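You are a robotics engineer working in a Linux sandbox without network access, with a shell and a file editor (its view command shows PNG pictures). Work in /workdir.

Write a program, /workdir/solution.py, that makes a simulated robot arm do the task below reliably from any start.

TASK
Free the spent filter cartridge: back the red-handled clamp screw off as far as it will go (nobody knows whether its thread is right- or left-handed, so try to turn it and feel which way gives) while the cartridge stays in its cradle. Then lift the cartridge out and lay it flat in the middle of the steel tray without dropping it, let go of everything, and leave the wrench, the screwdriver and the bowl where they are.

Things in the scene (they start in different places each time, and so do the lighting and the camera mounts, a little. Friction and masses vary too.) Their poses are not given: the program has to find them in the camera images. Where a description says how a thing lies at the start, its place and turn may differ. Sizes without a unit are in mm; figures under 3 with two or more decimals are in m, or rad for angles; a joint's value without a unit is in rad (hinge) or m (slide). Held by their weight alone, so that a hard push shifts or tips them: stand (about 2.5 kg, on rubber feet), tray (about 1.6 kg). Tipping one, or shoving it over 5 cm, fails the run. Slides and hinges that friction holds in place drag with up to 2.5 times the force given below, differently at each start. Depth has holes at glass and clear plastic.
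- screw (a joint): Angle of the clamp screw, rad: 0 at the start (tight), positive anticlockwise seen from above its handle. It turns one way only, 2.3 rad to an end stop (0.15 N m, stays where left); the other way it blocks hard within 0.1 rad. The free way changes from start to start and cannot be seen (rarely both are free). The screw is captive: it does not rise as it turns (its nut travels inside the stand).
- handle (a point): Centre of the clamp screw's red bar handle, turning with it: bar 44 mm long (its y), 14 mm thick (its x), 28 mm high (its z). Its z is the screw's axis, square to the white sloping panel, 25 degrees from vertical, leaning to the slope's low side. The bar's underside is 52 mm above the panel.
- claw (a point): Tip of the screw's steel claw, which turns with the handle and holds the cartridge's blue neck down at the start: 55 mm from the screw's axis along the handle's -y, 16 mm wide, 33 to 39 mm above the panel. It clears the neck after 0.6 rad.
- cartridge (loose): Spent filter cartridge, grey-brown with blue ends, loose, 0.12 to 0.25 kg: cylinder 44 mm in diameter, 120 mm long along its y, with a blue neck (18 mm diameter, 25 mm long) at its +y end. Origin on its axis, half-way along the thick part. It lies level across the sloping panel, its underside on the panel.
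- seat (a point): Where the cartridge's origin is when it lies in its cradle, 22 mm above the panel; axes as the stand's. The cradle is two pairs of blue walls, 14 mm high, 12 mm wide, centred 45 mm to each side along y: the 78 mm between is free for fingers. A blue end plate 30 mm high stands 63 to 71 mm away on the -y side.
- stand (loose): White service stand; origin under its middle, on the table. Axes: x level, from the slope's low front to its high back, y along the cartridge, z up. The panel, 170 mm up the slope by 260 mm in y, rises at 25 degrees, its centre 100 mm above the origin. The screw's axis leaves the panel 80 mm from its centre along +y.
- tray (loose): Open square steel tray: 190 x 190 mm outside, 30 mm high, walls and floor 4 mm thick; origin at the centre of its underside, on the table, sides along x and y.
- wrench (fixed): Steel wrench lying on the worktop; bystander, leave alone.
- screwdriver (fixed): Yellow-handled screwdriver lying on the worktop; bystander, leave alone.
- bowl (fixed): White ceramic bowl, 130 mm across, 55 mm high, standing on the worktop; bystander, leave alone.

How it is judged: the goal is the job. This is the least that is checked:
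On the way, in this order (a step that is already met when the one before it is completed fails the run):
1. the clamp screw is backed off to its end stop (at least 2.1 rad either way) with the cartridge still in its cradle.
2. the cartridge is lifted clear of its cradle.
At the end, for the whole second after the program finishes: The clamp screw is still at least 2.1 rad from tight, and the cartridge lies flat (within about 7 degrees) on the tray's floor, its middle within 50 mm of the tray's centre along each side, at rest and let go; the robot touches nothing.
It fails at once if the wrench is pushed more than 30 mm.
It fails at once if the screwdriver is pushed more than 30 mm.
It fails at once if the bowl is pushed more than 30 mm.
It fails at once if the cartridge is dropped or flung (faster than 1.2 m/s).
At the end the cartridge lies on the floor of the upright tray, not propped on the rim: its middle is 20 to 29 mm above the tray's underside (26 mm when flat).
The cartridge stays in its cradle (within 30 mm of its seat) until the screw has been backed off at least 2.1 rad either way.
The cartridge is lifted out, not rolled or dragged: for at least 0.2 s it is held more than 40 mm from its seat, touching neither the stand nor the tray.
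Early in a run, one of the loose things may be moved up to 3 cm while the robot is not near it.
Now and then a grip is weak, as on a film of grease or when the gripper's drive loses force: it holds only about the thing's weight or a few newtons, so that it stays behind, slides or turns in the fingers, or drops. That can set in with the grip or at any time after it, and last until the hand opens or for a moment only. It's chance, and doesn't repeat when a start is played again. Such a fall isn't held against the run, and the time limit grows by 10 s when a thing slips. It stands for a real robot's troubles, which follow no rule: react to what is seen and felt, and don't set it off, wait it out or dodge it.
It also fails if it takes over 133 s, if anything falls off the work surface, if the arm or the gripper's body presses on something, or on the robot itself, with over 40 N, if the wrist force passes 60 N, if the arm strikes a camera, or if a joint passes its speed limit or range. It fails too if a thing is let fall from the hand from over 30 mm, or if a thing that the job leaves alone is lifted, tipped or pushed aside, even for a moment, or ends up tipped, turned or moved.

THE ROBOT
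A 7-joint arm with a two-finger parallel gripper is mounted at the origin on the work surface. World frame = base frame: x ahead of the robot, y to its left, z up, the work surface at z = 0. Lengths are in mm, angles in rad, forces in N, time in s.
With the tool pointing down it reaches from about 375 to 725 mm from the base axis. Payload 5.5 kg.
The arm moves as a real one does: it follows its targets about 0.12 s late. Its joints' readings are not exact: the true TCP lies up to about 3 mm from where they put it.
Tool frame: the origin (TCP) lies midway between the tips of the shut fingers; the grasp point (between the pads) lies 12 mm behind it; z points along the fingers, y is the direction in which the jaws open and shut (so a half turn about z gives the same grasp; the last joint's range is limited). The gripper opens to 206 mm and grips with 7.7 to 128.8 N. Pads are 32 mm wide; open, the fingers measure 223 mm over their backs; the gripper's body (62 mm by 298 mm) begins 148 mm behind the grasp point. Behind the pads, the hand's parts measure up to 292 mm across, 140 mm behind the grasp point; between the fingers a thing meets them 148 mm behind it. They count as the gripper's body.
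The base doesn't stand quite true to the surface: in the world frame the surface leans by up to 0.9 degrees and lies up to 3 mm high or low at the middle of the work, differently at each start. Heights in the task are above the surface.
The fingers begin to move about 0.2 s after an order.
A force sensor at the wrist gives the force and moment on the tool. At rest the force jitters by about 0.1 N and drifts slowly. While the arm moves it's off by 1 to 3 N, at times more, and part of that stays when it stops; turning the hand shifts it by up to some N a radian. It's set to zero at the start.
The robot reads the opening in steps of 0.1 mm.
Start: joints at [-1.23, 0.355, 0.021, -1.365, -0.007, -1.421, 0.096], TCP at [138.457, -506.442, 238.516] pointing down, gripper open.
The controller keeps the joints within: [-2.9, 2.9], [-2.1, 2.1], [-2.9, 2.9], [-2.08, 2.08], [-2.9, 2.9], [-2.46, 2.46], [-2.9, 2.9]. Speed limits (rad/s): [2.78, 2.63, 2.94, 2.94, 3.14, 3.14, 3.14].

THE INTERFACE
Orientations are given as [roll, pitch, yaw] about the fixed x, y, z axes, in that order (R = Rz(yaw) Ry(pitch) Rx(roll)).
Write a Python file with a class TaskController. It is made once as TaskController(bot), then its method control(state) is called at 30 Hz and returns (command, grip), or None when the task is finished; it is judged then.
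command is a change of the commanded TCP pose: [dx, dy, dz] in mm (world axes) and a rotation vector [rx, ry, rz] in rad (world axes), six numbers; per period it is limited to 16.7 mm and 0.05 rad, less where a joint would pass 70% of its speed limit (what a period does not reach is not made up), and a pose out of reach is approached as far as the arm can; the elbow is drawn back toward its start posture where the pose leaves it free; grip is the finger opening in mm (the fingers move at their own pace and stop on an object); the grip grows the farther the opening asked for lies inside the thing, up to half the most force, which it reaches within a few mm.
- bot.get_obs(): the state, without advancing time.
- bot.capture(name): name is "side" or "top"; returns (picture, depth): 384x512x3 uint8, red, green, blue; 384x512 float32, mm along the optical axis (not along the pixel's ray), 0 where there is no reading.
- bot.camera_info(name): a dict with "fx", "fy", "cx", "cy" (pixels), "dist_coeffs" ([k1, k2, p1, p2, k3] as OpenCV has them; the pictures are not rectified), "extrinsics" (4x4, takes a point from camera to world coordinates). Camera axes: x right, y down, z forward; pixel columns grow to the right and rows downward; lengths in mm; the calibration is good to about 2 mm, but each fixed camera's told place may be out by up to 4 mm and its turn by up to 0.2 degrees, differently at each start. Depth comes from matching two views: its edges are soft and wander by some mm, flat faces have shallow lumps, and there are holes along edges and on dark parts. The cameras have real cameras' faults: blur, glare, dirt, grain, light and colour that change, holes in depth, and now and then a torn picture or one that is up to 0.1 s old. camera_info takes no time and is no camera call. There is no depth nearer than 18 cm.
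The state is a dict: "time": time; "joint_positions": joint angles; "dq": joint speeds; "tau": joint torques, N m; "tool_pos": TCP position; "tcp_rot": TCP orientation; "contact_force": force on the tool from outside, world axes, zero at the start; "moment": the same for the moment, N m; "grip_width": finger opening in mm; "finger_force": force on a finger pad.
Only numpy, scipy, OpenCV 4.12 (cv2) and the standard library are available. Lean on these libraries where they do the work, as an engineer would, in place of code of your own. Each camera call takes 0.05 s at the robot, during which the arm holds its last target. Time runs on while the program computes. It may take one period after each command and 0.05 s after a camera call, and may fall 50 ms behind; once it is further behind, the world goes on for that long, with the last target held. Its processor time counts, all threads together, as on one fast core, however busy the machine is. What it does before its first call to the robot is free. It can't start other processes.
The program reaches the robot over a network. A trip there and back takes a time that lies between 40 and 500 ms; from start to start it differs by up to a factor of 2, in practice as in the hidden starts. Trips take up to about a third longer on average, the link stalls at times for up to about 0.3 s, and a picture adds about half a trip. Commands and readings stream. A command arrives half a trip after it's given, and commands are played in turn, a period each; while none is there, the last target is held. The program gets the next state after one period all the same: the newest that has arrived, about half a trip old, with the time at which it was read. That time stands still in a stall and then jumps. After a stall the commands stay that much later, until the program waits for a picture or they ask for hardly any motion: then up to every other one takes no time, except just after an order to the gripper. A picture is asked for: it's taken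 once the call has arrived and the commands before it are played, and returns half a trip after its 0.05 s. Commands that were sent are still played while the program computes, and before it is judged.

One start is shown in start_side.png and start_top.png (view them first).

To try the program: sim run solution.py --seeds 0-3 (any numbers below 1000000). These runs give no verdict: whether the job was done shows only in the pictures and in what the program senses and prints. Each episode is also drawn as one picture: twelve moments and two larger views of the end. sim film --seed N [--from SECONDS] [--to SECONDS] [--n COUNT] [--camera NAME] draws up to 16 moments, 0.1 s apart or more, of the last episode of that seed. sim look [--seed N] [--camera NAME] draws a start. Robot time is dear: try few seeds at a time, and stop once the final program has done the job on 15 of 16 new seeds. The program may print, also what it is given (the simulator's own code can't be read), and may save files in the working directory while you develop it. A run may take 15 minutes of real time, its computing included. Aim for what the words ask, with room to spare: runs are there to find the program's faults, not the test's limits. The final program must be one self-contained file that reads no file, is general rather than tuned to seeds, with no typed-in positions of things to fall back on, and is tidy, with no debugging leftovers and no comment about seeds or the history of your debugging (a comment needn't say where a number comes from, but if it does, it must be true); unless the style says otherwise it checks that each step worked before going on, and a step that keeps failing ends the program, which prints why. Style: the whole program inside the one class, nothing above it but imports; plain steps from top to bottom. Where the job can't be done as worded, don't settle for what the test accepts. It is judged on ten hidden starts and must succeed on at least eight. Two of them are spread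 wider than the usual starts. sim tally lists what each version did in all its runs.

View /workdir/start_side.png

View /workdir/start_top.png

```bash
cd /workdir; ls -la; sim --help; sim run --help; sim look --help; sim film --help; nproc; python3 -c "import matplotlib"
```

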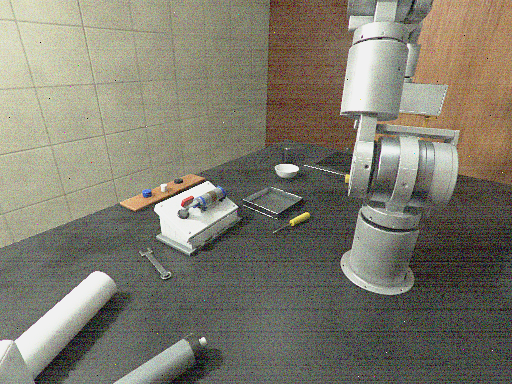

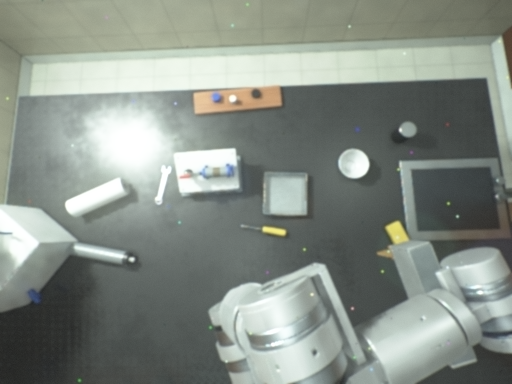

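```text
total 720
drwxr-xr-x  3 agent agent   4096 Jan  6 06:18 .
drwxr-xr-x 23 root  root    4096 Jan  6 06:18 ..
drwxr-xr-x  2 agent agent   4096 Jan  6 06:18 pics
-rw-r--r--  1 agent agent 493324 Jan  1  1970 start_side.png
-rw-r--r--  1 agent agent 226858 Jan  1  1970 start_top.png
usage: sim [-h] {run,look,film,tally} ...

positional arguments:
  {run,look,film,tally}

options:
  -h, --help            show this help message and exit
usage: sim run [-h] [--seeds SEEDS] [--film] program

positional arguments:
  program

options:
  -h, --help     show this help message and exit
  --seeds SEEDS
  --film
usage: sim look [-h] [--seed SEED] [--camera CAMERA]

options:
  -h, --help       show this help message and exit
  --seed SEED
  --camera CAMERA
usage: sim film [-h] [--seed SEED] [--from START] [--to STOP] [--n N]
                [--camera CAMERA]

options:
  -h, --help       show this help message and exit
  --seed SEED
  --from START
  --to STOP
  --n N
  --camera CAMERA
4
Traceback (most recent call last):
  File "<string>", line 1, in <module>
    import matplotlib
ModuleNotFoundError: No module named 'matplotlib'
```

```bash
cd /workdir; mkdir -p data; cat > grab.py <<'E'
import numpy as np, pickle, os, time
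class TaskController:
    def __init__(s,bot):
        s.bot=bot
    def control(s,st):
        b=s.bot
        d={'st':st,'info':{c:b.camera_info(c) for c in('top','side')},'top':[],'side':[]}
        for i in range(6):
            for c in('top','side'):
                d[c].append(b.capture(c))
        print(st,d['info'],b.get_obs()['time'])
        n=int(time.time()*1000)
        pickle.dump(d,open('data/g%d.pkl'%n,'wb'))
        return None
E
sim run grab.py --seeds 0-3; ls data pics
```

```text
seed 0: ran (9.81 s)
  peaks (forces smoothed over 0.04 s; joint_speed as a share of its limit): {'wrist_N': 0.05, 'joint_speed': 0.0}
  printed:
    {'time': 0.0, 'joint_positions': array([-1.22950087,  0.35516967,  0.02126415, -1.36593224, -0.00733294,
           -1.4215124 ,  0.09550716]), 'dq': array([-1.67966290e-03, -6.62064487e-04, -1.40118477e-03,  3.46399601e-05,
            9.27067507e-04,  2.37838245e-03,  1.54056658e-04]), 'tau': array([-3.43040373e-01, -6.32787999e+01, -3.54962847e+00,  2.89270245e+01,
           -2.13566538e+00,  8.09322227e-02,  5.51273016e-02]), 'tool_pos': array([ 138.37525379, -506.03849698,  238.10284482]), 'tcp_rot': array([-3.14153956e+00,  9.53225675e-04, -1.30397309e+00]), 'contact_force': array([0., 0., 0.]), 'moment': array([-0.00301075, -0.00194746, -0.00452864]), 'finger_force': 0.0, 'grip_width': 205.653} {'top': {'fx': 277.58933333333334, 'fy': 277.58933333333334, 'cx': 257.548, 'cy': 188.236, 'dist_coeffs': array([0., 0., 0., 0., 0.]), 'extrinsics': array([[ 1.24248941e-02, -9.90382458e-01,  1.37797708e-01,
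             3.29508145e+02],
           [-9.99890220e-01, -1.11933600e-02,  9.70859892e-03,
            -6.50519786e+01],
           [-8.07280670e-03, -1.37903209e-01, -9.90412810e-01,
             1.26230934e+03],
           [ 0.00000000e+00,  0.00000000e+00,  0.00000000e+00,
             1.00000000e+00]])}, 'side': {'fx': 292.944, 'fy': 292.98400000000004, 'cx': 257.092, 'cy': 187.996, 'dist_coeffs': array([-0.03299,  0.0374 ,  0.00034, -0.00014, -0.01302]), 'extrinsics': array([[-7.96334977e-01, -2.47780316e-01,  5.51774880e-01,
            -1.49203607e+02],
           [-6.04749396e-01,  3.43277329e-01, -7.18636795e-01,
             7.80538759e+02],
           [-1.13477546e-02, -9.05961142e-01, -4.23208740e-01,
             6.08462739e+02],
           [ 0.00000000e+00,  0.00000000e+00,  0.00000000e+00,
             1.00000000e+00]])}} 8.2917
seed 1: ran (7.85 s)
  peaks (forces smoothed over 0.04 s; joint_speed as a share of its limit): {'wrist_N': 0.09, 'joint_speed': 0.0}
  printed:
    {'time': 0.0, 'joint_positions': array([-1.22950693,  0.35517516,  0.02125146, -1.36593556, -0.00733491,
           -1.42149952,  0.09549839]), 'dq': array([-0.00137733, -0.00018545,  0.00196335,  0.00116773,  0.00139241,
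            0.00141222,  0.00087603]), 'tau': array([ 6.76233828e-01, -7.29286599e+01, -3.11162069e+00,  2.89454336e+01,
           -1.97930068e+00,  7.37893696e-02,  5.40668349e-02]), 'tool_pos': array([ 138.3658937 , -506.04387838,  238.09950592]), 'tcp_rot': array([-3.14154538e+00,  9.48661877e-04, -1.30398196e+00]), 'contact_force': array([0., 0., 0.]), 'moment': array([ 0.00446891, -0.01022465,  0.00302507]), 'finger_force': 0.0, 'grip_width': 205.653} {'top': {'fx': 277.58933333333334, 'fy': 277.58933333333334, 'cx': 257.548, 'cy': 188.236, 'dist_coeffs': array([0., 0., 0., 0., 0.]), 'extrinsics': array([[ 1.44840610e-02, -9.91408045e-01,  1.30001154e-01,
             3.46460571e+02],
           [-9.99498372e-01, -1.80175562e-02, -2.60455750e-02,
            -3.35704334e+01],
           [ 2.81640957e-02, -1.29558696e-01, -9.91171694e-01,
             1.24490504e+03],
           [ 0.00000000e+00,  0.00000000e+00,  0.00000000e+00,
             1.00000000e+00]])}, 'side': {'fx': 292.944, 'fy': 292.98400000000004, 'cx': 257.092, 'cy': 187.996, 'dist_coeffs': array([-0.03299,  0.0374 ,  0.00034, -0.00014, -0.01302]), 'extrinsics': array([[-8.07967720e-01, -2.51950194e-01,  5.32643655e-01,
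            -1.25517416e+02],
           [-5.89182049e-01,  3.34321706e-01, -7.35590586e-01,
             7.83721981e+02],
           [ 7.25785513e-03, -9.08157528e-01, -4.18565678e-01,
             6.01141501e+02],
           [ 0.00000000e+00,  0.00000000e+00,  0.00000000e+00,
             1.00000000e+00]])}} 6.3917
seed 2: ran (9.84 s)
  peaks (forces smoothed over 0.04 s; joint_speed as a share of its limit): {'wrist_N': 0.06, 'joint_speed': 0.0}
  printed:
    {'time': 0.0, 'joint_positions': array([-1.22948776,  0.35517366,  0.02126238, -1.36593286, -0.00733582,
           -1.42149725,  0.09550127]), 'dq': array([ 0.00103513,  0.00054718,  0.00100575, -0.00166131,  0.00083252,
            0.00074951,  0.00014874]), 'tau': array([-5.81177981e-01, -6.31921848e+01, -3.70730013e+00,  2.89362908e+01,
           -2.14329744e+00,  9.12252402e-02, -9.72749097e-03]), 'tool_pos': array([ 138.38198454, -506.04326615,  238.10079425]), 'tcp_rot': array([-3.14154191e+00,  9.42413194e-04, -1.30395531e+00]), 'contact_force': array([0., 0., 0.]), 'moment': array([ 0.00112548,  0.00587169, -0.00319794]), 'finger_force': 0.0, 'grip_width': 205.653} {'top': {'fx': 277.58933333333334, 'fy': 277.58933333333334, 'cx': 257.548, 'cy': 188.236, 'dist_coeffs': array([0., 0., 0., 0., 0.]), 'extrinsics': array([[ 2.73235062e-03, -9.90447311e-01,  1.37864637e-01,
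             3.23790102e+02],
           [-9.99173301e-01,  2.88802911e-03,  4.05508809e-02,
            -7.52167281e+01],
           [-4.05616680e-02, -1.37861463e-01, -9.89620618e-01,
             1.24092913e+03],
           [ 0.00000000e+00,  0.00000000e+00,  0.00000000e+00,
             1.00000000e+00]])}, 'side': {'fx': 292.944, 'fy': 292.98400000000004, 'cx': 257.092, 'cy': 187.996, 'dist_coeffs': array([-0.03299,  0.0374 ,  0.00034, -0.00014, -0.01302]), 'extrinsics': array([[-7.89508999e-01, -2.58723440e-01,  5.56540853e-01,
            -1.50092008e+02],
           [-6.13668013e-01,  3.18991341e-01, -7.22257637e-01,
             7.86612273e+02],
           [ 9.33326768e-03, -9.11760224e-01, -4.10616834e-01,
             6.08465205e+02],
           [ 0.00000000e+00,  0.00000000e+00,  0.00000000e+00,
             1.00000000e+00]])}} 8.325
seed 3: ran (10.26 s)
  peaks (forces smoothed over 0.04 s; joint_speed as a share of its limit): {'wrist_N': 0.08, 'joint_speed': 0.0}
  printed:
    {'time': 0.0, 'joint_positions': array([-1.22948745,  0.35517603,  0.02126412, -1.36593059, -0.00732299,
           -1.42150062,  0.09550237]), 'dq': array([ 0.0001851 ,  0.00096491, -0.0002227 , -0.00080764, -0.0002521 ,
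           -0.00095338,  0.00014872]), 'tau': array([-9.54360225e-01, -7.33691835e+01, -4.06774730e+00,  2.87676424e+01,
           -2.20597984e+00,  5.55911327e-02,  6.69196450e-02]), 'tool_pos': array([ 138.38837335, -506.04032829,  238.09948232]), 'tcp_rot': array([-3.14152896e+00,  9.47130681e-04, -1.30395640e+00]), 'contact_force': array([0., 0., 0.]), 'moment': array([-0.00297425, -0.00413475, -0.00632275]), 'finger_force': 0.0, 'grip_width': 205.653} {'top': {'fx': 277.58933333333334, 'fy': 277.58933333333334, 'cx': 257.548, 'cy': 188.236, 'dist_coeffs': array([0., 0., 0., 0., 0.]), 'extrinsics': array([[ 1.49219271e-02, -9.93569704e-01,  1.12234484e-01,
             3.37258563e+02],
           [-9.99839796e-01, -1.37171881e-02,  1.14987297e-02,
            -7.14318099e+01],
           [-9.88524790e-03, -1.12388087e-01, -9.93615217e-01,
             1.27092072e+03],
           [ 0.00000000e+00,  0.00000000e+00,  0.00000000e+00,
             1.00000000e+00]])}, 'side': {'fx': 292.944, 'fy': 292.98400000000004, 'cx': 257.092, 'cy': 187.996, 'dist_coeffs': array([-0.03299,  0.0374 ,  0.00034, -0.00014, -0.01302]), 'extrinsics': array([[-7.97305716e-01, -2.52911611e-01,  5.48032219e-01,
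            -1.40629051e+02],
           [-6.03573938e-01,  3.36266353e-01, -7.22926995e-01,
             7.91648063e+02],
           [-1.44816506e-03, -9.07171790e-01, -4.20757942e-01,
             5.82472877e+02],
           [ 0.00000000e+00,  0.00000000e+00,  0.00000000e+00,
             1.00000000e+00]])}} 8.725
4 run
data:
g1799216372176.pkl
g1799216372724.pkl
g1799216372897.pkl
g1799216373310.pkl

pics:
```

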